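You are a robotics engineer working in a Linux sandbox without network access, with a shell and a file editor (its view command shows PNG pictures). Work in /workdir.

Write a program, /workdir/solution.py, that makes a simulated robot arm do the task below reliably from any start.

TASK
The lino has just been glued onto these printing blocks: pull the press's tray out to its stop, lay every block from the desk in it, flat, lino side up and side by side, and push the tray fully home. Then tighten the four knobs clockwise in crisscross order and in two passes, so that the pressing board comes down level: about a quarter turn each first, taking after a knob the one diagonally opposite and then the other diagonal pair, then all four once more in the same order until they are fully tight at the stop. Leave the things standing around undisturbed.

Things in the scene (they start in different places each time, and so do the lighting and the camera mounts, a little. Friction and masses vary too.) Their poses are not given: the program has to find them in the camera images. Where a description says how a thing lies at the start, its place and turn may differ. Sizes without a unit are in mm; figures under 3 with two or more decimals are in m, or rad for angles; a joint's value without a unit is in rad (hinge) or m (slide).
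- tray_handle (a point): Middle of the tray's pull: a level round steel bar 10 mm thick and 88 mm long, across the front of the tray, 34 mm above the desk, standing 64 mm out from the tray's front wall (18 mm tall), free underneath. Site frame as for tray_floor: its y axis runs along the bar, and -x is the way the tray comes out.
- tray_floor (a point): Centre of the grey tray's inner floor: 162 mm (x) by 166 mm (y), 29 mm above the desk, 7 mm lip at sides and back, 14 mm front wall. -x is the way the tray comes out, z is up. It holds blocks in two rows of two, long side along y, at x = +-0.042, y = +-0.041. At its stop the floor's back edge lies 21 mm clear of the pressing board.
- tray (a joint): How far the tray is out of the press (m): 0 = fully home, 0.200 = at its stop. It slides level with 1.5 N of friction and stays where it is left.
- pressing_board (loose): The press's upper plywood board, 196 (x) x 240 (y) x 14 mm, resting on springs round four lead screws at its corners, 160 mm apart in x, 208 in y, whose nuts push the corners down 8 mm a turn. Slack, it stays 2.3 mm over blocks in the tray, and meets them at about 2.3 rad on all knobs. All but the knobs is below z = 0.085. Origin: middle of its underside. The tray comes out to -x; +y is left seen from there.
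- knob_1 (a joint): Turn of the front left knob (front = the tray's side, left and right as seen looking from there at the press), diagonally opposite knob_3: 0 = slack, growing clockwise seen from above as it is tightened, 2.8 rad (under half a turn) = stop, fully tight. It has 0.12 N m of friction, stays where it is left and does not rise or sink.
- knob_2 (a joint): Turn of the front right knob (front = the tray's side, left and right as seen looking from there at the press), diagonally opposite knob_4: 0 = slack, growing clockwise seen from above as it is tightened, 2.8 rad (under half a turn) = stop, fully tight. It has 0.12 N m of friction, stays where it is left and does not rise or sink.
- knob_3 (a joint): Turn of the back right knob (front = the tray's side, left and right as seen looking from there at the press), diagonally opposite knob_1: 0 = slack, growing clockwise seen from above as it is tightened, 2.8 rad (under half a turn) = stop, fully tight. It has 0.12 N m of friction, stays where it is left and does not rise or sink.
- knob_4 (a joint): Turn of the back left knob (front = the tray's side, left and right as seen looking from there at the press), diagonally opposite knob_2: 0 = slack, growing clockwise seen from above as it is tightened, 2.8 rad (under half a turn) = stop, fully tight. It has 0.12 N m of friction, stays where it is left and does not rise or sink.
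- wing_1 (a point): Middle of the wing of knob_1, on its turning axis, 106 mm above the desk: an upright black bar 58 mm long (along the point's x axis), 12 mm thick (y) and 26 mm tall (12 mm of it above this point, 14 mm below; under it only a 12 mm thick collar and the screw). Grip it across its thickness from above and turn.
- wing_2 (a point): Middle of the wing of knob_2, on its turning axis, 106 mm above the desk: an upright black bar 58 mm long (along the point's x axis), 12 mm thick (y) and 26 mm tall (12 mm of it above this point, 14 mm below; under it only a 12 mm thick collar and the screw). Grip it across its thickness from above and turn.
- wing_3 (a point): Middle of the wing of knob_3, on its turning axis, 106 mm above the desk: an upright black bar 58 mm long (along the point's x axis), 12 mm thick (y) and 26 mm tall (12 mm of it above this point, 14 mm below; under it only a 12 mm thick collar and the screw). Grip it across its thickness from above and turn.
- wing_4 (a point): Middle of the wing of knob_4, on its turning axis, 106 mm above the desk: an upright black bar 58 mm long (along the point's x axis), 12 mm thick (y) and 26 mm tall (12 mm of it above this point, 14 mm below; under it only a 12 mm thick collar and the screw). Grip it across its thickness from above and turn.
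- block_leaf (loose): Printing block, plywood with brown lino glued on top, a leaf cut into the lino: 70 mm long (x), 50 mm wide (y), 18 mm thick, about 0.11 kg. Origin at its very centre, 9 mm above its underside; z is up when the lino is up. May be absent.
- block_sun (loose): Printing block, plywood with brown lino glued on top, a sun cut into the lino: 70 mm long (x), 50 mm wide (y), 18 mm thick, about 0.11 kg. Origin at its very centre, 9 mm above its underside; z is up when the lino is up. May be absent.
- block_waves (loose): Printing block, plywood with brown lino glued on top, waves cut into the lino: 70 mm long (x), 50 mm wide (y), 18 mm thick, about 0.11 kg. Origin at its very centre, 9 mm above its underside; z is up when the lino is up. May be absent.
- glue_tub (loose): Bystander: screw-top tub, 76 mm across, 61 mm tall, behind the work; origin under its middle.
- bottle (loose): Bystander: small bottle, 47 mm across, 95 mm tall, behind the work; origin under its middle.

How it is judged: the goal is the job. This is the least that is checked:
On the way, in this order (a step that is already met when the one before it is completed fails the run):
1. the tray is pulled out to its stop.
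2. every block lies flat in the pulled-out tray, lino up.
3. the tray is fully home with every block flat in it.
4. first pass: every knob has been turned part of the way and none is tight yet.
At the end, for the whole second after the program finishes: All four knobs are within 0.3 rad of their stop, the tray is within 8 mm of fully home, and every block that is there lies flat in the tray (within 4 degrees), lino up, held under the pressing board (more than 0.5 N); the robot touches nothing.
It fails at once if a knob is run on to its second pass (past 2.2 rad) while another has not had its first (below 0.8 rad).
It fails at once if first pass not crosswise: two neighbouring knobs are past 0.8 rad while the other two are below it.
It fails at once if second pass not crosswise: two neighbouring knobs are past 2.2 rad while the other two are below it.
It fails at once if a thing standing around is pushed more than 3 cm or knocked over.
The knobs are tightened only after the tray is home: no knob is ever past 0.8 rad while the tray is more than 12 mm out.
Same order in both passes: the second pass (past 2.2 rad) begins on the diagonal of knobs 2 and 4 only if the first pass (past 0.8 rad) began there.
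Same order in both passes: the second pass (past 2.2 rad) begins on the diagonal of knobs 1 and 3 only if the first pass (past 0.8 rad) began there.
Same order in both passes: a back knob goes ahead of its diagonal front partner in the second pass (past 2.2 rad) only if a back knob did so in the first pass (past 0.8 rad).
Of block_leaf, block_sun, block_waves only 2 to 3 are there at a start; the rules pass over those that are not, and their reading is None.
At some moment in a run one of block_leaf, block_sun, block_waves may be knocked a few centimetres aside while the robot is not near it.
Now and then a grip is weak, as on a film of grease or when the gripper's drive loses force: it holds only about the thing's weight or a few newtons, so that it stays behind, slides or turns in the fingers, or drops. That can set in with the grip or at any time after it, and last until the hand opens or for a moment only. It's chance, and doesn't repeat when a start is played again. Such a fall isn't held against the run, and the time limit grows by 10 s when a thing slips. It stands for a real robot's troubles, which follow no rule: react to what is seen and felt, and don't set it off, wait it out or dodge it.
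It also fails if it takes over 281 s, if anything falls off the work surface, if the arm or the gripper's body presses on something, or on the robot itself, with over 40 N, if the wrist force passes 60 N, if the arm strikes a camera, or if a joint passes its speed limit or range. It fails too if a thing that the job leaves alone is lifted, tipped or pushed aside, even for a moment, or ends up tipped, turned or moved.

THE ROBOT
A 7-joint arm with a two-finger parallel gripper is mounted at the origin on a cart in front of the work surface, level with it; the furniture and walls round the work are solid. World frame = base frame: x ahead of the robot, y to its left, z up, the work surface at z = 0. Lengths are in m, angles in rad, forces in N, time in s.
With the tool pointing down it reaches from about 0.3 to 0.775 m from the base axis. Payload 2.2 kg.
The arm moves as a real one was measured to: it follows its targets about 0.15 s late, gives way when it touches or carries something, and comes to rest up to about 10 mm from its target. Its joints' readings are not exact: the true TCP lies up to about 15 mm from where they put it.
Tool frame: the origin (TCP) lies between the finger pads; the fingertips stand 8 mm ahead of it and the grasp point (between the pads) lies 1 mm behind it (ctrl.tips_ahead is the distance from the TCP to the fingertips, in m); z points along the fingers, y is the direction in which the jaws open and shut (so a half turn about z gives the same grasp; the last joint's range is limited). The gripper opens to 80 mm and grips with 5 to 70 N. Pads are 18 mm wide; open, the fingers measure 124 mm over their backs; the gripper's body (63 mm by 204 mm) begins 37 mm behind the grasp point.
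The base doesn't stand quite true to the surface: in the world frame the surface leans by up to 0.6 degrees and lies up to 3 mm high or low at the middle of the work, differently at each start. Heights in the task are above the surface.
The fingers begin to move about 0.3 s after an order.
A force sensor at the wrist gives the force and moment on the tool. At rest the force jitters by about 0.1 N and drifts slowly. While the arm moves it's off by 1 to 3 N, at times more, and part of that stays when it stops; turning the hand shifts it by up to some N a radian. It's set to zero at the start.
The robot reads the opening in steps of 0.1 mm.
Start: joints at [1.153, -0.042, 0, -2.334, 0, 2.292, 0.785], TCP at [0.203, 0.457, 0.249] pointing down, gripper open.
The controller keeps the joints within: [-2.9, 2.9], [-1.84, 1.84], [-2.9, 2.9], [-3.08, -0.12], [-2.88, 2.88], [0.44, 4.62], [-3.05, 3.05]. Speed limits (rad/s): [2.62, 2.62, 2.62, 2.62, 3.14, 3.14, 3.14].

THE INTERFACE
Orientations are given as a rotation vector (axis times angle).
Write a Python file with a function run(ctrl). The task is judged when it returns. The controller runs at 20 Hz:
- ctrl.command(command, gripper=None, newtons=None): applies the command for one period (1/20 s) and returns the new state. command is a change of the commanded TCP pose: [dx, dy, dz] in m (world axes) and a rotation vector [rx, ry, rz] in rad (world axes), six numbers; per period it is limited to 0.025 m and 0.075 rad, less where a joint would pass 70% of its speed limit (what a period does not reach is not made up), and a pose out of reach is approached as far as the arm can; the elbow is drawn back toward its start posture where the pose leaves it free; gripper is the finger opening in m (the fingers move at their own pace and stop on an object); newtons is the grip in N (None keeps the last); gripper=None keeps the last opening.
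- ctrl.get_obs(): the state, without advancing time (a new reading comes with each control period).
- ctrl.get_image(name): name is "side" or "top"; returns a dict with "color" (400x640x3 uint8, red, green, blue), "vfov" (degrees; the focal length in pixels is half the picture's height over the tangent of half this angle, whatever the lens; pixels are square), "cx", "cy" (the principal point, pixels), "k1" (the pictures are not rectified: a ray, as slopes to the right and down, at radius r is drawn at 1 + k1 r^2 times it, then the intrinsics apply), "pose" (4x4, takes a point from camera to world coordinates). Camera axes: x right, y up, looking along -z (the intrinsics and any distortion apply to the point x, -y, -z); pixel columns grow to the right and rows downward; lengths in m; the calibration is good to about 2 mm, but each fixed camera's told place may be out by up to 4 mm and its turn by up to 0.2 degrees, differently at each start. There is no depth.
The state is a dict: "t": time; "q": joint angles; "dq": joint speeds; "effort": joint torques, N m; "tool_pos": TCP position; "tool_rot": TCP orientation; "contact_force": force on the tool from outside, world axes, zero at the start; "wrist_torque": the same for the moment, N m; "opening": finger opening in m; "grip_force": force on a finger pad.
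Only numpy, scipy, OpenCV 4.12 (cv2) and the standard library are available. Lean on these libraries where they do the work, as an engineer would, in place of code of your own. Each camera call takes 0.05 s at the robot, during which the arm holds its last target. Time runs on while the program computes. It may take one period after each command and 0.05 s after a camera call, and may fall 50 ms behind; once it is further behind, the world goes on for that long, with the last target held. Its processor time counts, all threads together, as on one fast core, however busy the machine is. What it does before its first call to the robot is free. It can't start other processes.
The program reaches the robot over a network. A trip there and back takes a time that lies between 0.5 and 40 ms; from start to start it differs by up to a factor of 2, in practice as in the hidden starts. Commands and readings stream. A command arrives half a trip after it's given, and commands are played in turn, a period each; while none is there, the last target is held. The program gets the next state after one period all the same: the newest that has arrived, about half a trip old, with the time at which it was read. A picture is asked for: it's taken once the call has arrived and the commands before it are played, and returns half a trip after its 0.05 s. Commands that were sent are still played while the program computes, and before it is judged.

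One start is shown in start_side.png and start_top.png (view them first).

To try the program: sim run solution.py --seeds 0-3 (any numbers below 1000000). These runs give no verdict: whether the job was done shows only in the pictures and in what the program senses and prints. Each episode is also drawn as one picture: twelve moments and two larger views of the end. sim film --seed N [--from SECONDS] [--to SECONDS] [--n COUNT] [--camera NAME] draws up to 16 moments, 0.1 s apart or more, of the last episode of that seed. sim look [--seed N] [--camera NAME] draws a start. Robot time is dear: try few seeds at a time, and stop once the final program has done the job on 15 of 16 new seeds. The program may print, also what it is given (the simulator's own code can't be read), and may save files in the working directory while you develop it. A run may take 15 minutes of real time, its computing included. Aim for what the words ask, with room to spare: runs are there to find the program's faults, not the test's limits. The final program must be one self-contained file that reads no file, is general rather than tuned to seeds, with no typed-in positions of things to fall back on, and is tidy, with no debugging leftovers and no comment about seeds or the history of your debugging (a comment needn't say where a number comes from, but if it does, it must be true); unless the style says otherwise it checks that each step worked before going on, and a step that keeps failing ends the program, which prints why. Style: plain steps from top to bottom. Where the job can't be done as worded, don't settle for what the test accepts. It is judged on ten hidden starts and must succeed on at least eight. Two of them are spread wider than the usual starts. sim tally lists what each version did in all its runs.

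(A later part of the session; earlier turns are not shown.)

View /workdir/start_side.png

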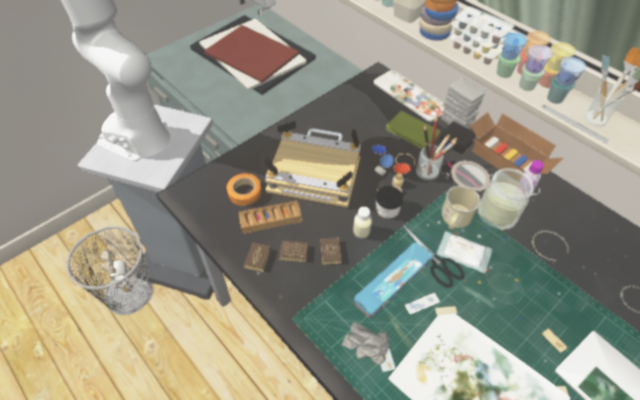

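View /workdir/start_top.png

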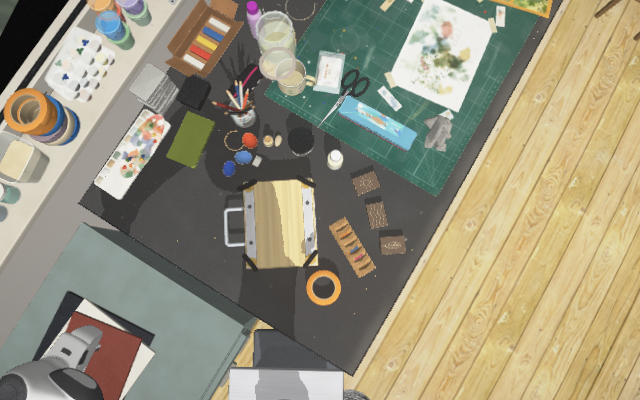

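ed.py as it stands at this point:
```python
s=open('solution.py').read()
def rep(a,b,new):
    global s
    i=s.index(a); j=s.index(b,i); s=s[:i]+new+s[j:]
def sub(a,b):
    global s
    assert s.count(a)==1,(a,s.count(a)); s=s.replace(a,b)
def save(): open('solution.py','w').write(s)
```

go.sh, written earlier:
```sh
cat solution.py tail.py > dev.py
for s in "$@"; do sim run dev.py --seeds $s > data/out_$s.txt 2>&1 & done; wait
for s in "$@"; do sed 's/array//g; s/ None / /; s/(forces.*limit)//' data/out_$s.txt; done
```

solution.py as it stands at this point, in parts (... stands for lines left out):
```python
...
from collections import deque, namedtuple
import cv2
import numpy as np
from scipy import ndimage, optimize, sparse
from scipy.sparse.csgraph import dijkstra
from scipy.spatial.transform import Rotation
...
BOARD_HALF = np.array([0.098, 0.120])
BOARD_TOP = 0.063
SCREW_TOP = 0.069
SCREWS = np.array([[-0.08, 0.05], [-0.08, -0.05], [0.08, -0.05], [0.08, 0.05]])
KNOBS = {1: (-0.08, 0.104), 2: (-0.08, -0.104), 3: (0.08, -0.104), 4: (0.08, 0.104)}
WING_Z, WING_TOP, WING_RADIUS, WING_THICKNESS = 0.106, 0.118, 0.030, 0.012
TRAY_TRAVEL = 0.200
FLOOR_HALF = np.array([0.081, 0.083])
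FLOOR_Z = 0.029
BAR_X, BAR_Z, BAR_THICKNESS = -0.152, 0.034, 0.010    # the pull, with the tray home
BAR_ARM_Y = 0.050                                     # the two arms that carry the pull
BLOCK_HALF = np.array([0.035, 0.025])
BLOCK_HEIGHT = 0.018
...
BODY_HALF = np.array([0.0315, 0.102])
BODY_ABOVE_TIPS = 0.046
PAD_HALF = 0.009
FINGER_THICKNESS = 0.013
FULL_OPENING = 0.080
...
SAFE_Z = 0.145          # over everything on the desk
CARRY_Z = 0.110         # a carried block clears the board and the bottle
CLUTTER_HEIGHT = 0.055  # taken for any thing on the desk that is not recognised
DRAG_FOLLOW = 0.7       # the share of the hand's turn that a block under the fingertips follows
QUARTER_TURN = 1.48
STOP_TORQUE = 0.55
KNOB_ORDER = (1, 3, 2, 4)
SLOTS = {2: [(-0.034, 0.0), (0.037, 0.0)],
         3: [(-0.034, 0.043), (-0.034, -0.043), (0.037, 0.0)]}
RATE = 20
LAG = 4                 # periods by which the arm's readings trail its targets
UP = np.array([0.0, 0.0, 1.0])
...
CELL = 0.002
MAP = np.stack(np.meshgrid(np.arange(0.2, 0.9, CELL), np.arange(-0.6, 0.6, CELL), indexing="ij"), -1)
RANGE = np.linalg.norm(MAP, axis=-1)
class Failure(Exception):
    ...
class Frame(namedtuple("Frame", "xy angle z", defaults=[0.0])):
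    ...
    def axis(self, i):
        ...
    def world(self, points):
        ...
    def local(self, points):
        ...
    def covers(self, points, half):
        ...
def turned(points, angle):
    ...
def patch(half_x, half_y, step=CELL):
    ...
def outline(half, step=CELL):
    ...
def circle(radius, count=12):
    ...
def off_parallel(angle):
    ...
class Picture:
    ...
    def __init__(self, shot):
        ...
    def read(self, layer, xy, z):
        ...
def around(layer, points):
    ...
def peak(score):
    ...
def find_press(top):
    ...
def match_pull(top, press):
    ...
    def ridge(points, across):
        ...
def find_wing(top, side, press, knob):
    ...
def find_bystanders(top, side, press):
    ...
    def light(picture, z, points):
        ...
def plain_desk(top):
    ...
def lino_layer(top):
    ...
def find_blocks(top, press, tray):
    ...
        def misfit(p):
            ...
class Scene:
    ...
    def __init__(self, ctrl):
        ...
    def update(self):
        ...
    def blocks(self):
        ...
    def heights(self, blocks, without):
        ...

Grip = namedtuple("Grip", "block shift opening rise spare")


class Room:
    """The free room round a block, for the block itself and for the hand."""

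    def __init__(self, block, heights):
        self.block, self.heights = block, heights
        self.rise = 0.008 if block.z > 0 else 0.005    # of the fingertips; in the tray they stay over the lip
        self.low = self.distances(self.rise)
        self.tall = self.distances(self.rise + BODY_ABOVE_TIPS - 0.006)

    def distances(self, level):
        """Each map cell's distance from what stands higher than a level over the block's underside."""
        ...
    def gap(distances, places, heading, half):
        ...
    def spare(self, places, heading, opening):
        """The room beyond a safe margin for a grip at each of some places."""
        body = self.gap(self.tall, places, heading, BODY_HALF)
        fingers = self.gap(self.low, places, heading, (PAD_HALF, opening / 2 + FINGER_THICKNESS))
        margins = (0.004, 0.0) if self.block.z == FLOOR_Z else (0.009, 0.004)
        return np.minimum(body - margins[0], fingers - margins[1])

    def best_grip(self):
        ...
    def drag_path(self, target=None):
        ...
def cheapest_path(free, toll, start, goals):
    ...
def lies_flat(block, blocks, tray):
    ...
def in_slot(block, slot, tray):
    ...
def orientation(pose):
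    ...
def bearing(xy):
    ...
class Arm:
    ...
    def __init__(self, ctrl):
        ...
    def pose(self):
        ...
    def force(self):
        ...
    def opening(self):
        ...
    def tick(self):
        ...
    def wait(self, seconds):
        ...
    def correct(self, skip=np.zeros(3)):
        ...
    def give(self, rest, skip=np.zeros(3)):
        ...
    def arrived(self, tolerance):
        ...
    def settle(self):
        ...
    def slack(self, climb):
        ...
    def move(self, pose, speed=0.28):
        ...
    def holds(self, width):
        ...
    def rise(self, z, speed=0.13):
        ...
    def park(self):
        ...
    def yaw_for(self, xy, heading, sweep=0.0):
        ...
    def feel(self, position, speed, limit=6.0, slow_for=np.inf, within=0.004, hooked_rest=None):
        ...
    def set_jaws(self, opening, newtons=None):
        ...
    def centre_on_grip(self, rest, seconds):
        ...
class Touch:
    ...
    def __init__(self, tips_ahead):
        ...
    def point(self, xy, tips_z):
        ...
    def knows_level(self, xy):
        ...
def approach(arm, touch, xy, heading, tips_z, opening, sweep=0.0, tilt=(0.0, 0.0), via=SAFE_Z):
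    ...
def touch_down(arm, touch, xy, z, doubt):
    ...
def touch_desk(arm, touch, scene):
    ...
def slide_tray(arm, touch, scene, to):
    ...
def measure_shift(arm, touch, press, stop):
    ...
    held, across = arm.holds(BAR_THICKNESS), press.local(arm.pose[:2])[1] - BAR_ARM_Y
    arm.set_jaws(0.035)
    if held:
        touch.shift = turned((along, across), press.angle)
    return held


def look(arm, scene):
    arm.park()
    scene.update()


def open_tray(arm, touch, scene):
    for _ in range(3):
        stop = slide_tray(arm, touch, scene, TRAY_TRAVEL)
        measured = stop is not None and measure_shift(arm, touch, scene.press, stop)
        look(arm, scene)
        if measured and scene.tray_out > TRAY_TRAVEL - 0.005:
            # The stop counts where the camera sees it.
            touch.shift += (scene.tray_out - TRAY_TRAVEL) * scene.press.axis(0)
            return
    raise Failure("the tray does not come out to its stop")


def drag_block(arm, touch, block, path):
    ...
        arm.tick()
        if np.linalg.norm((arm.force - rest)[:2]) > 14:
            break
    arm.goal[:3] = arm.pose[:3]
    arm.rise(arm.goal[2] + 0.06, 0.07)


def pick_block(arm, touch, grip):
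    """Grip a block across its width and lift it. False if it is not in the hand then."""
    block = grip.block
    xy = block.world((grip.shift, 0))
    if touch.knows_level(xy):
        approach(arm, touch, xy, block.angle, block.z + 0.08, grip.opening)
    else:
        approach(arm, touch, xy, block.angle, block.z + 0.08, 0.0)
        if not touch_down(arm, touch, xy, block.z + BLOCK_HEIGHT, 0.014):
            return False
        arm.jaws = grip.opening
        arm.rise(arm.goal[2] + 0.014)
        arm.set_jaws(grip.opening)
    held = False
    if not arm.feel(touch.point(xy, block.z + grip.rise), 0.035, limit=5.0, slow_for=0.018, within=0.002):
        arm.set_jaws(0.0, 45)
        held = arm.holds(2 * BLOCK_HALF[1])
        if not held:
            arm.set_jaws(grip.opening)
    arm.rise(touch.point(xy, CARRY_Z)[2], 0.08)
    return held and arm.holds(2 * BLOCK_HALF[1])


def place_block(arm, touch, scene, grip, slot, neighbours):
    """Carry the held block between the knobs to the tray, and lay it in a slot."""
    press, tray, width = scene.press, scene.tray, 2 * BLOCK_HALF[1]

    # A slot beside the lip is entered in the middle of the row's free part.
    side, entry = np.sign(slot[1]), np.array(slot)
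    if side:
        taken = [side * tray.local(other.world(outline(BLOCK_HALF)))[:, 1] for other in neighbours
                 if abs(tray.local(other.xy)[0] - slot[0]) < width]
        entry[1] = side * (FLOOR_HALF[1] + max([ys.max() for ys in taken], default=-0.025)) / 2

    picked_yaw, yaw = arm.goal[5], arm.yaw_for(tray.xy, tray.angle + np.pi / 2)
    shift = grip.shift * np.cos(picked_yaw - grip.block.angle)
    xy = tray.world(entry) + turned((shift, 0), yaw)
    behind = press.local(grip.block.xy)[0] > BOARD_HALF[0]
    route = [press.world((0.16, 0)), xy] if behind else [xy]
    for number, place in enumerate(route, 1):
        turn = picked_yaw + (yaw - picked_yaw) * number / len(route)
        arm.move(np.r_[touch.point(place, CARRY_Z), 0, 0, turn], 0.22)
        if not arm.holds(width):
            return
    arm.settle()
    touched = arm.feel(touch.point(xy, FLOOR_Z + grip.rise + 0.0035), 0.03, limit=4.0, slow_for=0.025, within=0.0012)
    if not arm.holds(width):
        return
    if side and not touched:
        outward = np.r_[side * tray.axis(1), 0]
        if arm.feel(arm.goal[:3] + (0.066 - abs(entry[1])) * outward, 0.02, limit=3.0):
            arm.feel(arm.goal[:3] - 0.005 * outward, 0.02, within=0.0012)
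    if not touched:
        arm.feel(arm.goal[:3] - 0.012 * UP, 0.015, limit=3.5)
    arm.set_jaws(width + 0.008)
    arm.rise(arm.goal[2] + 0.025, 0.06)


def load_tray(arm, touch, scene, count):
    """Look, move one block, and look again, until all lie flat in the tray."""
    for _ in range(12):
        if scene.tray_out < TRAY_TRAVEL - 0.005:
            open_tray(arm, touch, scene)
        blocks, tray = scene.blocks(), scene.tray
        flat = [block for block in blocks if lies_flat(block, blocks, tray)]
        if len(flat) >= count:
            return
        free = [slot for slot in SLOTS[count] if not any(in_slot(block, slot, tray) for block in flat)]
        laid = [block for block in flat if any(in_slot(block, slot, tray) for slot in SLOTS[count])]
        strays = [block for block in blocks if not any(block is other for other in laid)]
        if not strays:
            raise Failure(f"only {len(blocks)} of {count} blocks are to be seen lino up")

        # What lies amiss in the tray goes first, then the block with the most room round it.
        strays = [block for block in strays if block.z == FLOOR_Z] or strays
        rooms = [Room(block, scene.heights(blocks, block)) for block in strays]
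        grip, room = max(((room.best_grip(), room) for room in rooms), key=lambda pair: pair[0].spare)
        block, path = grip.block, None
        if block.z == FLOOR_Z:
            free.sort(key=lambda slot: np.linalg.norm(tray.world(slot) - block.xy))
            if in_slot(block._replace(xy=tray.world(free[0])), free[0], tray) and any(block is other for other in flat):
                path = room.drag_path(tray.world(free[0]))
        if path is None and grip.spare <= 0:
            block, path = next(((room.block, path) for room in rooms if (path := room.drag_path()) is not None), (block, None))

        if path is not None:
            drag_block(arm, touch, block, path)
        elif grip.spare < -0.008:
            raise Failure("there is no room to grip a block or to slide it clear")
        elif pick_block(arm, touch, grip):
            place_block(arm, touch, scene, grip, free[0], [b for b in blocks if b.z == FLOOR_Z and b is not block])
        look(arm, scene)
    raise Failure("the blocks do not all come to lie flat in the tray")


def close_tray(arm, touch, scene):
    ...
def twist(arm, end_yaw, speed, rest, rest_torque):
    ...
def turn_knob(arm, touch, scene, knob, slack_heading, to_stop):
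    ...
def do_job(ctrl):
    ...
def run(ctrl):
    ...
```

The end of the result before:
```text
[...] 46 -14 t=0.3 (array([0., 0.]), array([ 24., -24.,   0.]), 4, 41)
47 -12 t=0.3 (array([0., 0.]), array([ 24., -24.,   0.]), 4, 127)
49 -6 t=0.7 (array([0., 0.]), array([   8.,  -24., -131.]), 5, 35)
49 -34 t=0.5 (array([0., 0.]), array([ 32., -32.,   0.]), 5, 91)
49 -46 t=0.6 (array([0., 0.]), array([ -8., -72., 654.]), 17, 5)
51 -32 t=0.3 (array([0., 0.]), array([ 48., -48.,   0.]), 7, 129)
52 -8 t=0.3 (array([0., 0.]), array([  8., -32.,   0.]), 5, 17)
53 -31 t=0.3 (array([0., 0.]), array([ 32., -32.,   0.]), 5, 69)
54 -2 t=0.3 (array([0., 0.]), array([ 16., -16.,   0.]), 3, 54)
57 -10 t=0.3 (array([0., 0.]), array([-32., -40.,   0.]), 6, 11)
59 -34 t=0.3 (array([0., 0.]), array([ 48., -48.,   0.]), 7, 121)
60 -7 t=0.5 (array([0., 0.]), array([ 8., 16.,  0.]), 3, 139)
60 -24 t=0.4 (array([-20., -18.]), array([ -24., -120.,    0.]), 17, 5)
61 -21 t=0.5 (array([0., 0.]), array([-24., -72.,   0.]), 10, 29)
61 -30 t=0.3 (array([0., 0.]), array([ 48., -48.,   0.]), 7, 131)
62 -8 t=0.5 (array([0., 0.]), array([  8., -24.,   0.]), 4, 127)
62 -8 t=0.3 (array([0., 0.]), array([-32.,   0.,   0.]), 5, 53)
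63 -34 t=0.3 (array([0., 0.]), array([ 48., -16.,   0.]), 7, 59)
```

```bash
cd /workdir; python3 - <<'E'
from ed import *
sub('''    def __init__(self, block, heights):
        self.block, self.heights = block, heights
''','''    def __init__(self, block, heights, caution=0.0):
        self.block, self.heights, self.caution = block, heights, caution
''')
sub("return np.minimum(body - margins[0], fingers - margins[1])","return np.minimum(body - margins[0], fingers - margins[1]) - self.caution * (self.block.z == 0)")
rep('def pick_block','def place_block','''def pick_block(arm, touch, grip):
    """Grip a block across its width and lift it. Gives "held", "blocked" or "lost"."""
    block = grip.block
    xy = block.world((grip.shift, 0))
    if touch.knows_level(xy):
        approach(arm, touch, xy, block.angle, block.z + 0.08, grip.opening)
    else:
        approach(arm, touch, xy, block.angle, block.z + 0.08, 0.0)
        if not touch_down(arm, touch, xy, block.z + BLOCK_HEIGHT, 0.014):
            return "blocked"
        arm.jaws = grip.opening
        arm.rise(arm.goal[2] + 0.014)
        arm.set_jaws(grip.opening)
    outcome = "blocked"
    if not arm.feel(touch.point(xy, block.z + grip.rise), 0.035, limit=5.0, slow_for=0.018, within=0.002):
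        arm.set_jaws(0.0, 45)
        outcome = "held" if arm.holds(2 * BLOCK_HALF[1]) else "lost"
        if outcome == "lost":
            arm.set_jaws(grip.opening)
    arm.rise(touch.point(xy, CARRY_Z)[2], 0.08)
    return "lost" if outcome == "held" and not arm.holds(2 * BLOCK_HALF[1]) else outcome


''')
sub("    for _ in range(12):\n","    caution = 0.0\n    for _ in range(12):\n")
sub("scene.heights(blocks, block)) for","scene.heights(blocks, block), caution) for")
rep("        elif grip.spare < -0.008","        look(arm, scene)\n    raise Failure(\"the blocks",'''        elif grip.spare + caution < -0.008:
            raise Failure("there is no room to grip a block or to slide it clear")
        else:
            outcome = pick_block(arm, touch, grip)
            caution = caution + 0.008 if outcome == "blocked" else 0.0
            if outcome == "held":
                place_block(arm, touch, scene, grip, free[0], [b for b in blocks if b.z == FLOOR_Z and b is not block])
''')
save()
E
bash go.sh 35 60 8 18 | grep -v turn_knob
```

```text
seed 35: ran (217.28 s, 6.58 s of it while the program computed)
  peaks : {'wrist_N': 11.95, 'joint_speed': 0.48}
  printed:
       0.0 + 0.0 find_blocks  out 18.0 D[ 560.4 -279.4]0 D[ 596.6 -376.1]0 D[ 707.7 -116. ]0
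       2.9 + 1.6 touch_down True level 9.6
       4.5 + 9.2 slide_tray [0.5 0.4] 
      13.7 + 5.6 measure_shift True [7.8 0.2]
      21.9 + 0.0 find_blocks  out 203.5 D[ 560.4 -279.3]0 D[ 596.8 -376.4]0 D[ 707.7 -116.1]0
      27.4 + 2.1 touch_down True level 8.4
      21.9 +11.9 pick_block held (([ 596.8, -376.4]), 0.0, 0, 0.08, 0.003)
      33.8 +10.1 place_block ((-0.034, 0.043), ([-33.6,  45.3]))
      46.6 + 0.0 find_blocks  out 203.5 D[ 560.3 -279.3]0 D[ 707.8 -116. ]0 T[-33.4  41.9]1
      51.5 + 2.1 touch_down True level 7.8
      46.6 + 9.7 drag_block (([ 560.3, -279.3]), ([0., 0.]), ([ 16., -24.,   0.]), 4)
      60.2 + 0.0 find_blocks  out 203.5 D[ 577.9 -302.8]0 D[ 708. -116.]0 T[-33.3  41.8]1
      60.2 + 8.8 pick_block held (([ 577.9, -302.8]), 0.0, 0, 0.08, 0.01)
      69.0 + 9.3 place_block ((-0.034, -0.043), ([-34.3, -40. ]))
      80.7 + 0.0 find_blocks  out 203.5 D[ 708.  -116.1]0 T[-33.4  41.8]0 T[-32.5 -43.2]0
      85.9 + 2.0 touch_down True level 9.4
      80.7 +17.8 drag_block (([ 708. , -116.1]), ([-11.2,  -4.2]), ([ -96. , -120. , -785.4]), 36)
     102.3 + 0.0 find_blocks  out 203.5 T[-33.5  41.7]1 T[-32.5 -43. ]0 D[ 611.1 -233.4]0
     107.0 + 2.0 touch_down True level 8.3
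     102.3 + 9.7 drag_block (([ 611.1, -233.4]), ([0., 0.]), ([ 32., -32.,   0.]), 5)
     115.9 + 0.0 find_blocks  out 203.5 T[-33.4  41.6]0 T[-32.5 -43. ]0 D[ 643.7 -264. ]0
     115.9 + 8.7 pick_block held (([ 643.7, -264. ]), 0.0, 0, 0.08, 0.009)
     124.6 + 6.5 place_block ((0.037, 0.0), ([38.2,  2.1]))
     133.7 + 0.0 find_blocks  out 203.5 T[-33.3  41.8]1 T[-32.5 -43. ]0 T[38.9 -0.6]-0
     133.7 + 9.7 slide_tray [0.6 0.2] 
     133.7 +12.3 close_tray True out 2.0
    Done: 3 blocks are in the press and all four knobs are at their stops.
    end wings [ 28.2 130.2  65.7 169.2] tray 2.0 bottle moved [0. 0.] qmax 2.47
    log 54601
seed 35 drawn, picture: /workdir/pics/film_76_35.png
1 run
seed 60: ran (200.63 s, 5.93 s of it while the program computed)
  peaks : {'wrist_N': 17.77, 'joint_speed': 0.45}
  printed:
       0.0 + 0.0 find_blocks  out 9.0 D[ 645.6 -293.5]0 D[ 661.4 -145.5]0 D[ 577.6 -386.5]0
       3.0 + 1.7 touch_down True level 7.4
       4.7 + 9.4 slide_tray [0.5 0.4] 
      14.1 + 5.7 measure_shift True [3.4 2.5]
      22.4 + 0.0 find_blocks  out 201.5 D[ 661.3 -145.4]0 D[ 645.7 -293.6]0 D[ 577.4 -386.6]0
      27.7 + 1.8 touch_down True level 9.3
      22.4 +11.4 pick_block held (([ 645.7, -293.6]), 0.0, 0, 0.08, 0.015)
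      33.8 + 9.3 place_block ((-0.034, 0.043), ([-33.5,  48.8]))
      45.7 + 0.0 find_blocks  out 201.5 T[-35.2  43.9]1 D[ 661.3 -145.5]0 D[ 577.3 -386.6]0
      50.6 + 2.0 touch_down True level 8.5
      45.7 +12.8 drag_block (([ 661.3, -145.5]), ([-20. , -17.8]), ([ -24., -120.,    0.]), 17)
      62.8 + 0.0 find_blocks  out 201.5 T[-35.4  43.8]1 D[ 577.5 -386.7]0 D[ 631.1 -257.7]0
      62.8 + 8.8 pick_block held (([ 631.1, -257.7]), 0.0, 0, 0.08, 0.013)
      71.6 + 9.3 place_block ((-0.034, -0.043), ([-35.1, -36.3]))
      83.3 + 0.0 find_blocks  out 201.5 T[-35.2  43.7]1 T[-33.6 -41.9]-1 D[ 577.5 -386.4]0
      88.5 + 2.0 touch_down True level 8.8
      83.3 + 9.6 drag_block (([ 577.5, -386.4]), ([0., 0.]), ([ 8., 16.,  0.]), 3)
      97.1 + 0.0 find_blocks  out 201.5 T[-35.2  43.6]1 T[-33.6 -42.2]-1 D[ 586.4 -371.6]0
      97.1 + 8.9 pick_block held (([ 586.4, -371.6]), 0.0, 0, 0.072, 0.005)
     106.0 + 6.7 place_block ((0.037, 0.0), ([37. ,  2.6]))
     115.3 + 0.0 find_blocks  out 201.5 T[-35.3  43.7]1 T[36.  -0.9]-1 T[-33.7 -41.9]-1
     115.3 + 9.5 slide_tray [0.6 0.2] 
     115.3 +12.2 close_tray True out 1.0
    Done: 3 blocks are in the press and all four knobs are at their stops.
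    end wings [ 29.1 129.6  69.6 170.1] tray 1.0 bottle moved [0. 0.] qmax 2.32
    log 57999
seed 60 drawn, picture: /workdir/pics/film_77_60.png
1 run
seed 8: ran (202.28 s, 6.28 s of it while the program computed)
  peaks : {'wrist_N': 12.55, 'joint_speed': 0.49}
  printed:
       0.0 + 0.0 find_blocks  out 3.0 D[ 514.8 -290.1]0 D[ 616.8 -120.7]0 D[ 610.3 -308.2]0
       2.9 + 1.7 touch_down True level 7.0
       4.6 + 9.4 slide_tray [0.5 0.4] 
      14.0 + 5.5 measure_shift True [7.1 1.6]
      22.1 + 0.0 find_blocks  out 201.5 D[ 610.2 -308.4]0 D[ 616.9 -120.9]0 D[ 521.4 -228.5]0
      27.4 + 1.9 touch_down True level 8.7
      22.1 +11.5 pick_block held (([ 610.2, -308.4]), 0.0, 0, 0.08, 0.024)
      33.6 + 9.3 place_block ((-0.034, 0.043), ([-33.7,  45.8]))
      45.5 + 0.0 find_blocks  out 201.5 T[-33.9  42.9]-1 D[ 616.9 -120.7]0 D[ 521.4 -228.4]0
      50.5 + 2.0 touch_down True level 7.6
      45.5 +14.7 drag_block (([ 616.9, -120.7]), ([0., 0.]), ([ -16. , -120. ,  916.3]), 24)
      64.0 + 0.0 find_blocks  out 201.5 T[-34.   42.8]-1 D[ 609.7 -240.7]0 D[ 521.4 -228.5]0
      64.0 + 8.7 pick_block held (([ 609.7, -240.7]), 0.0, 0.007, 0.08, 0.006)
      72.7 + 9.0 place_block ((-0.034, -0.043), ([-34.5, -46.5]))
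      84.0 + 0.0 find_blocks  out 201.5 T[-34.   43.1]-1 D[ 521.4 -228.4]0 T[-34.1 -41.4]-1
      88.9 + 2.1 touch_down True level 7.2
      84.0 +11.1 drag_block (([ 521.4, -228.4]), ([0., 0.]), ([ 56., -72.,   0.]), 10)
      99.0 + 0.0 find_blocks  out 201.5 T[-34.   42.9]-1 D[ 578.3 -297.4]0 T[-34.1 -41.5]-1
      99.0 + 8.7 pick_block held (([ 578.3, -297.4]), 0.0, -0.007, 0.08, 0.002)
     107.7 + 6.5 place_block ((0.037, 0.0), ([37.5, -4.4]))
     116.8 + 0.0 find_blocks  out 201.5 T[-33.9  43.2]-1 T[-34.1 -41.6]-1 T[37.  -1.1]0
     116.8 + 9.5 slide_tray [0.6 0.2] 
     116.8 +12.2 close_tray True out 1.0
    Done: 3 blocks are in the press and all four knobs are at their stops.
    end wings [ 27.6 129.6  68.1 170.1] tray 1.0 bottle moved [0. 0.] qmax 2.15
    log 57497
seed 8 drawn, picture: /workdir/pics/film_79_8.png
1 run
seed 18: ran (214.37 s, 6.68 s of it while the program computed)
  peaks : {'wrist_N': 16.71, 'joint_speed': 0.48}
  printed:
       0.0 + 0.0 find_blocks  out 10.5 D[ 586.7 -227.1]0 D[ 699.  -135.3]0 D[ 600.7 -336.8]0
       3.0 + 1.6 touch_down True level 10.2
       4.6 + 9.2 slide_tray [0.6 0.4] 
      13.8 + 5.7 measure_shift True [ 5.7 -3.9]
      22.4 + 0.0 find_blocks  out 201.0 D[ 586.8 -227.1]0 D[ 672.1 -175.2]0 D[ 600.2 -336.6]0
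      27.7 + 2.0 touch_down True level 10.2
      22.4 +11.8 pick_block lost (([ 600.2, -336.6]), 0.0, 0, 0.08, 0.023)
      38.0 + 0.0 find_blocks  out 201.0 D[ 586.8 -227. ]0 D[ 672.4 -175.1]0 D[ 602.2 -336.2]0
      38.0 + 9.2 pick_block held (([ 602.2, -336.2]), 0.0, 0, 0.08, 0.021)
      47.3 + 9.6 place_block ((-0.034, 0.043), ([-34.1,  39.2]))
      59.6 + 0.0 find_blocks  out 201.0 D[ 586.8 -227.2]0 T[-32.1  40.9]1 D[ 672.4 -175.1]0
      64.5 + 2.1 touch_down True level 9.5
      59.6 +10.4 drag_block (([ 586.8, -227.2]), ([0., 0.]), ([ 24., -48.,   0.]), 7)
      73.9 + 0.0 find_blocks  out 201.0 T[-33.   40.8]1 D[ 610.8 -273.7]0 D[ 672.  -175.2]0
      73.9 + 8.8 pick_block held (([ 610.8, -273.7]), 0.0, 0, 0.08, 0.007)
      82.8 + 8.8 place_block ((-0.034, -0.043), ([-35.3, -37.8]))
      94.0 + 0.0 find_blocks  out 201.0 T[-32.7 -43.2]-0 T[-32.8  40.8]1 D[ 672.3 -175.2]0
      98.6 + 1.9 touch_down True level 10.9
      94.0 +14.2 drag_block (([ 672.3, -175.2]), ([-2.8, 11.7]), ([ -88. , -120. ,  523.6]), 24)
     112.1 + 0.0 find_blocks  out 201.0 T[-32.8 -43.1]-0 T[-32.5  40.8]1 D[ 591.1 -285.5]0
     112.1 + 8.9 pick_block held (([ 591.1, -285.5]), 0.0, -0.014, 0.08, 0.007)
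     121.0 + 6.4 place_block ((0.037, 0.0), ([ 36.7, -12.3]))
     130.0 + 0.0 find_blocks  out 201.0 T[38.1 -3. ]-2 T[-32.6 -43.2]-1 T[-33.  41.]1
     130.0 +10.0 slide_tray [0.6 0.2] 
     130.0 +12.7 close_tray True out 1.0
    Done: 3 blocks are in the press and all four knobs are at their stops.
    end wings [ 28.7 130.7  67.7 171.2] tray 1.0 bottle moved [0. 0.] qmax 2.28
    log 37091
seed 18 drawn, picture: /workdir/pics/film_78_18.png
1 run
```

```bash
cd /workdir; cat > brief.sh <<'E'
grep -vE 'touch_down True|slide_tray \[|1 run|drawn|printed|turn_knob k. done 1.4|turn_knob k. done 2.[5-8]'
E
(bash go.sh 100 101 102 103; bash go.sh 104 105 106 107) | bash brief.sh
```

```text
seed 100: ran (170.07 s, 4.69 s of it while the program computed)
  peaks : {'wrist_N': 18.01, 'joint_speed': 0.5}
       0.0 + 0.0 find_blocks  out 14.5 D[ 554.2 -290. ]0 D[ 631.7 -218. ]0
      14.2 + 5.7 measure_shift True [8.3 5.5]
      22.9 + 0.0 find_blocks  out 199.5 D[ 585.  -279.2]0 D[ 632.5 -216.9]0
      22.9 + 9.6 drag_block (([ 585. , -279.2]), ([0., 0.]), ([  0., -24.,   0.]), 4)
      36.5 + 0.0 find_blocks  out 199.5 D[ 588.  -301.6]0 D[ 632.8 -217. ]0
      36.5 + 8.8 pick_block held (([ 588. , -301.6]), 0.0, 0, 0.08, 0.006)
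      45.3 + 6.7 place_block ((-0.034, 0.0), ([-34.8,   2.5]))
      54.6 + 0.0 find_blocks  out 199.5 T[-34.6  -4.3]-1 D[ 632.5 -217.1]0
      54.6 + 9.4 drag_block (([ 632.5, -217.1]), ([0., 0.]), ([ 16., -24.,   0.]), 4)
      68.0 + 0.0 find_blocks  out 199.5 T[-34.6  -4.2]-1 D[ 650.5 -238.6]0
      68.0 + 8.6 pick_block held (([ 650.5, -238.6]), 0.0, 0, 0.08, 0.005)
      76.6 + 6.3 place_block ((0.037, 0.0), ([36.3,  2.8]))
      85.7 + 0.0 find_blocks  out 199.5 T[-34.6  -4.4]-1 T[36.1  1.9]-1
      85.7 +12.9 close_tray True out 0.5
    Done: 2 blocks are in the press and all four knobs are at their stops.
    end wings [ 24.8 129.8  68.3 170.3] tray 0.5 bottle moved [0. 0.] qmax 2.23
    log 22393
seed 101: ran (190.02 s, 5.56 s of it while the program computed)
  peaks : {'wrist_N': 18.36, 'joint_speed': 0.48}
       0.0 + 0.0 find_blocks  out 3.0 D[ 669.1 -158.3]0 D[ 646.6 -275.5]0 D[ 513.7 -306.5]0
      14.2 + 5.8 measure_shift True [ 6.5 -0.2]
      22.9 + 0.0 find_blocks  out 199.0 D[ 669.  -158.4]0 D[ 646.8 -275.7]0 D[ 513.4 -306.4]0
      22.9 +11.4 pick_block held (([ 646.8, -275.7]), 0.0, 0, 0.08, 0.027)
      34.2 + 6.1 place_block ((-0.034, 0.043), ([-35. ,  31.3]))
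      43.1 + 0.0 find_blocks  out 199.0 D[ 669.  -158.6]0 T[-35.4  29.7]-0 D[ 473.5 -324.3]0
      43.1 + 7.6 drag_block (([613. , 250.7]), ([0., 0.]), ([8., 0., 0.]), 2)
      53.2 + 0.0 find_blocks  out 199.0 D[ 668.9 -158.3]0 T[-36.6  38.5]-0 D[ 473.5 -324.1]0
      53.2 + 8.8 pick_block held (([ 473.5, -324.1]), 0.0, 0, 0.08, 0.004)
      62.0 + 8.8 place_block ((-0.034, -0.043), ([-35.8, -36. ]))
      73.4 + 0.0 find_blocks  out 199.0 D[ 669.  -158.5]0 T[-36.6  38.5]0 T[-34.  -42.7]-0
      73.4 +11.1 drag_block (([ 669. , -158.5]), ([ -9.5, -14. ]), ([  0., -80.,   0.]), 11)
      88.5 + 0.0 find_blocks  out 199.0 D[ 669.8 -235.9]0 T[-36.6  38.6]0 T[-34.  -42.7]-0
      88.5 + 8.7 pick_block held (([ 669.8, -235.9]), 0.0, 0, 0.08, 0.006)
      97.1 + 6.2 place_block ((0.037, 0.0), ([36.5,  2.2]))
     106.2 + 0.0 find_blocks  out 199.0 T[35.8  3.1]-0 T[-36.7  38.6]0 T[-34.1 -42.7]-0
     106.2 +12.9 close_tray True out -1.0
     158.4 + 8.3 turn_knob k3 done 2.44
    Done: 3 blocks are in the press and all four knobs are at their stops.
    end wings [ 26.6 128.6  68.6 172.1] tray -1.0 bottle moved [0. 0.] qmax 2.14
    log 54462
seed 102: ran (158.3 s, 3.88 s of it while the program computed)
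  peaks : {'wrist_N': 13.58, 'joint_speed': 0.44}
       0.0 + 0.0 find_blocks  out 21.5 D[ 636.9 -310.6]0 D[ 529.6 -254.5]0
      13.7 + 5.8 measure_shift True [ 3.3 -2.3]
      22.2 + 0.0 find_blocks  out 202.5 D[ 671.2 -279.7]0 D[ 529.3 -254.6]0
      22.2 +11.6 pick_block held (([ 671.2, -279.7]), 0.0, 0, 0.08, 0.017)
      33.9 + 6.7 place_block ((-0.034, 0.0), ([-35.2,   1.9]))
      43.1 + 0.0 find_blocks  out 202.5 T[-33.4   2.2]-1 D[ 529.5 -254.6]0
      43.1 + 9.7 drag_block (([ 529.5, -254.6]), ([0., 0.]), ([  0., -32.,   0.]), 5)
      56.7 + 0.0 find_blocks  out 202.5 D[ 531.8 -284.6]0 T[-33.4   2.2]-2
      56.7 + 8.6 pick_block held (([ 531.8, -284.6]), 0.0, -0.007, 0.08, 0.008)
      65.3 + 6.3 place_block ((0.037, 0.0), ([36.1,  8.6]))
      74.3 + 0.0 find_blocks  out 202.5 T[37.3  2.2]0 T[-33.2   2.2]-2
      74.3 +12.6 close_tray True out 1.5
    Done: 2 blocks are in the press and all four knobs are at their stops.
    end wings [ 27.  129.   66.  166.5] tray 1.5 bottle moved [0. 0.] qmax 2.07
    log 77020
seed 103: ran (207.77 s, 6.85 s of it while the program computed)
  peaks : {'wrist_N': 12.98, 'joint_speed': 0.51}
       0.0 + 0.0 find_blocks  out 14.5 D[ 572.2 -235.3]0 D[ 565.  -340.8]0 D[ 684.1 -171.8]0
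      13.7 + 5.5 measure_shift True [ 6.2 -6.6]
      21.9 + 0.0 find_blocks  out 200.5 D[ 572.1 -235.3]0 D[ 565.1 -340.9]0 D[ 684.1 -171.8]0
      21.9 +10.4 pick_block blocked (([ 565.1, -340.9]), 0.0, 0, 0.08, 0.043)
      36.3 + 0.0 find_blocks  out 200.5 D[ 571.9 -235.2]0 D[ 684.2 -171.7]0 D[ 579.5 -382.2]0
      36.3 + 9.4 pick_block held (([ 579.5, -382.2]), 0.0, 0, 0.08, 0.005)
      45.7 + 9.6 place_block ((-0.034, 0.043), ([-35. ,  48.2]))
      58.0 + 0.0 find_blocks  out 200.5 D[ 572.1 -235. ]0 T[-36.1  42.8]-0 D[ 684.3 -171.7]0
      58.0 +10.2 drag_block (([ 572.1, -235. ]), ([0., 0.]), ([ 32., -40.,   0.]), 6)
      72.1 + 0.0 find_blocks  out 200.5 T[-35.9  42.7]0 D[ 604.  -272.3]0 D[ 684. -172.]0
      72.1 + 8.8 pick_block held (([ 604. , -272.3]), 0.0, 0, 0.08, 0.005)
      80.9 + 9.1 place_block ((-0.034, -0.043), ([-34.8, -36.7]))
      92.5 + 0.0 find_blocks  out 200.5 T[-36.1  42.7]0 T[-33.6 -43. ]0 D[ 684.  -171.7]0
      92.5 + 9.7 drag_block (([ 684. , -171.7]), ([0., 0.]), ([-32., -24.,   0.]), 5)
     106.0 + 0.0 find_blocks  out 200.5 T[-36.   42.8]0 T[-33.7 -42.9]0 D[ 650.2 -195.6]0
     106.0 + 8.9 pick_block held (([ 650.2, -195.6]), 0.0, 0, 0.08, 0.012)
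     114.9 + 6.3 place_block ((0.037, 0.0), ([37.1,  1.6]))
     123.9 + 0.0 find_blocks  out 200.5 T[-36.2  42.8]-0 T[36.5  2.8]-1 T[-33.6 -43. ]0
     123.9 +12.5 close_tray True out 0.5
    Done: 3 blocks are in the press and all four knobs are at their stops.
    end wings [ 28.  131.5  68.5 172. ] tray 0.5 bottle moved [0. 2.] qmax 2.38
    log 88223
seed 104: ran (145.78 s, 3.05 s of it while the program computed)
  peaks : {'wrist_N': 15.56, 'joint_speed': 0.48}
       0.0 + 0.0 find_blocks  out 3.0 D[ 503.2 -303.6]0 D[ 627.2 -265.9]0
      13.9 + 5.5 measure_shift True [11.   0.9]
      22.2 + 0.0 find_blocks  out 200.0 D[ 626.8 -265.9]0 D[ 503.4 -303.6]0
      22.2 +11.3 pick_block held (([ 626.8, -265.9]), 0.0, 0, 0.08, 0.024)
      33.5 + 7.0 place_block ((-0.034, 0.0), ([-35.2,   1.9]))
      43.1 + 0.0 find_blocks  out 200.0 T[-34.2  -2.3]-0 D[ 552.8 -320.6]0
      43.1 + 8.8 pick_block held (([ 552.8, -320.6]), 0.0, 0, 0.08, 0.009)
      51.9 + 6.5 place_block ((0.037, 0.0), ([37.8,  2.3]))
      61.0 + 0.0 find_blocks  out 200.0 T[-34.3  -2.2]-0 T[37.3 -3.3]-1
      61.0 +12.6 close_tray True out 0.5
    Done: 2 blocks are in the press and all four knobs are at their stops.
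    end wings [ 27.4 129.4  67.9 169.9] tray 0.5 bottle moved [0. 0.] qmax 2.14
    log 7130
seed 105: ran (142.52 s, 3.09 s of it while the program computed)
  peaks : {'wrist_N': 12.02, 'joint_speed': 0.43}
       0.0 + 0.0 find_blocks  out 13.5 D[ 580.2 -267.9]0 D[ 657.3 -211.6]0
      13.6 + 5.4 measure_shift True [ 2.  -6.5]
      21.9 + 0.0 find_blocks  out 202.5 D[ 579.9 -268. ]0 D[ 657.4 -211.6]0
      21.9 +11.1 pick_block held (([ 579.9, -268. ]), 0.0, 0, 0.08, 0.016)
      33.0 + 6.4 place_block ((-0.034, 0.0), ([-35.3,   2. ]))
      42.0 + 0.0 find_blocks  out 202.5 T[-32.9   2.3]-1 D[ 614.3 -193. ]0
      42.0 + 8.4 pick_block held (([ 614.3, -193. ]), 0.0, 0, 0.08, 0.011)
      50.4 + 6.0 place_block ((0.037, 0.0), ([36.2,  1. ]))
      59.0 + 0.0 find_blocks  out 202.5 T[-32.9   2.3]-1 T[37.7  1.4]-1
      59.0 +12.5 close_tray True out 1.0
    Done: 2 blocks are in the press and all four knobs are at their stops.
    end wings [ 27.2 130.7  67.7 168.2] tray 1.0 bottle moved [-2.  0.] qmax 2.14
    log 59972
seed 106: ran (83.48 s, 3.85 s of it while the program computed)
  peaks : {'wrist_N': 10.68, 'joint_speed': 0.48}
       0.0 + 0.0 find_blocks  out 7.0 D[ 470.  -315.8]0 D[ 679.9 -225.2]0 D[479.6 -56.2]63
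      14.0 + 5.4 measure_shift True [8.9 3.1]
      22.3 + 0.0 find_blocks  out 201.0 D[ 470.2 -315.9]0 D[ 680.  -225.1]0
      22.3 +11.5 pick_block held (([ 470.2, -315.9]), 0.0, 0, 0.08, 0.021)
      33.8 + 9.5 place_block ((-0.034, 0.043), ([-34.9,  42.4]))
      46.0 + 0.0 find_blocks  out 201.5 T[-35.   42.7]0 D[ 729.6 -197.7]0
      46.0 +11.3 drag_block (([ 729.6, -197.7]), ([ -5.9, -10.5]), ([-64., -64.,   0.]), 11)
      61.3 + 0.0 find_blocks  out 201.5 T[-35.3  42.8]-0 D[ 662.8 -257. ]0
      61.3 + 8.8 pick_block held (([ 662.8, -257. ]), 0.0, 0, 0.08, 0.006)
      70.1 + 8.4 place_block ((-0.034, -0.043), ([-34.9, -39. ]))
      81.0 + 0.0 find_blocks  out 201.5 T[-33.5 -43.1]-1 T[-35.3  42.7]-1
    Stopped: only 2 of 3 blocks are to be seen lino up.
    end wings [  6.7  98.2  47.2 129.7] tray 201.5 bottle moved [0. 0.] qmax 2.26
    log 30351
seed 107: ran (171.42 s, 4.69 s of it while the program computed)
  peaks : {'wrist_N': 14.86, 'joint_speed': 0.51}
       0.0 + 0.0 find_blocks  out 3.5 D[ 535.6 -363.6]0 D[ 579.4 -245.7]0
      14.2 + 5.5 measure_shift True [5.2 3.3]
      22.5 + 0.0 find_blocks  out 199.5 D[ 535.3 -363.6]0 D[ 579.4 -245.8]0
      22.5 + 9.4 drag_block (([ 535.3, -363.6]), ([0., 0.]), ([ 0., 16.,  0.]), 3)
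      36.0 + 0.0 find_blocks  out 199.5 D[ 535.3 -344.8]0 D[ 579.4 -245.8]0
      36.0 + 8.9 pick_block held (([ 535.3, -344.8]), 0.0, 0, 0.08, 0.004)
      44.9 + 6.8 place_block ((-0.034, 0.0), ([-34.4,   2.5]))
      54.2 + 0.0 find_blocks  out 199.5 T[-55.1  14.9]0 D[ 579.3 -245.6]0
      54.2 +10.2 drag_block (([ 579.3, -245.6]), ([0., 0.]), ([ 32., -40.,   0.]), 6)
      68.4 + 0.0 find_blocks  out 199.5 T[-55.   14.8]-0 D[ 612.2 -283.6]0
      68.4 + 8.6 pick_block held (([ 612.2, -283.6]), 0.0, 0, 0.08, 0.006)
      77.0 + 6.5 place_block ((0.037, 0.0), ([37.2,  3. ]))
      86.2 + 0.0 find_blocks  out 199.5 T[36.1 -5.2]-1 T[-55.2  14.7]0
      86.2 +12.5 close_tray True out 0.0
    Done: 2 blocks are in the press and all four knobs are at their stops.
    end wings [ 28.4 128.9  67.4 167.9] tray 0.0 bottle moved [0. 0.] qmax 2.51
    log 5860
```

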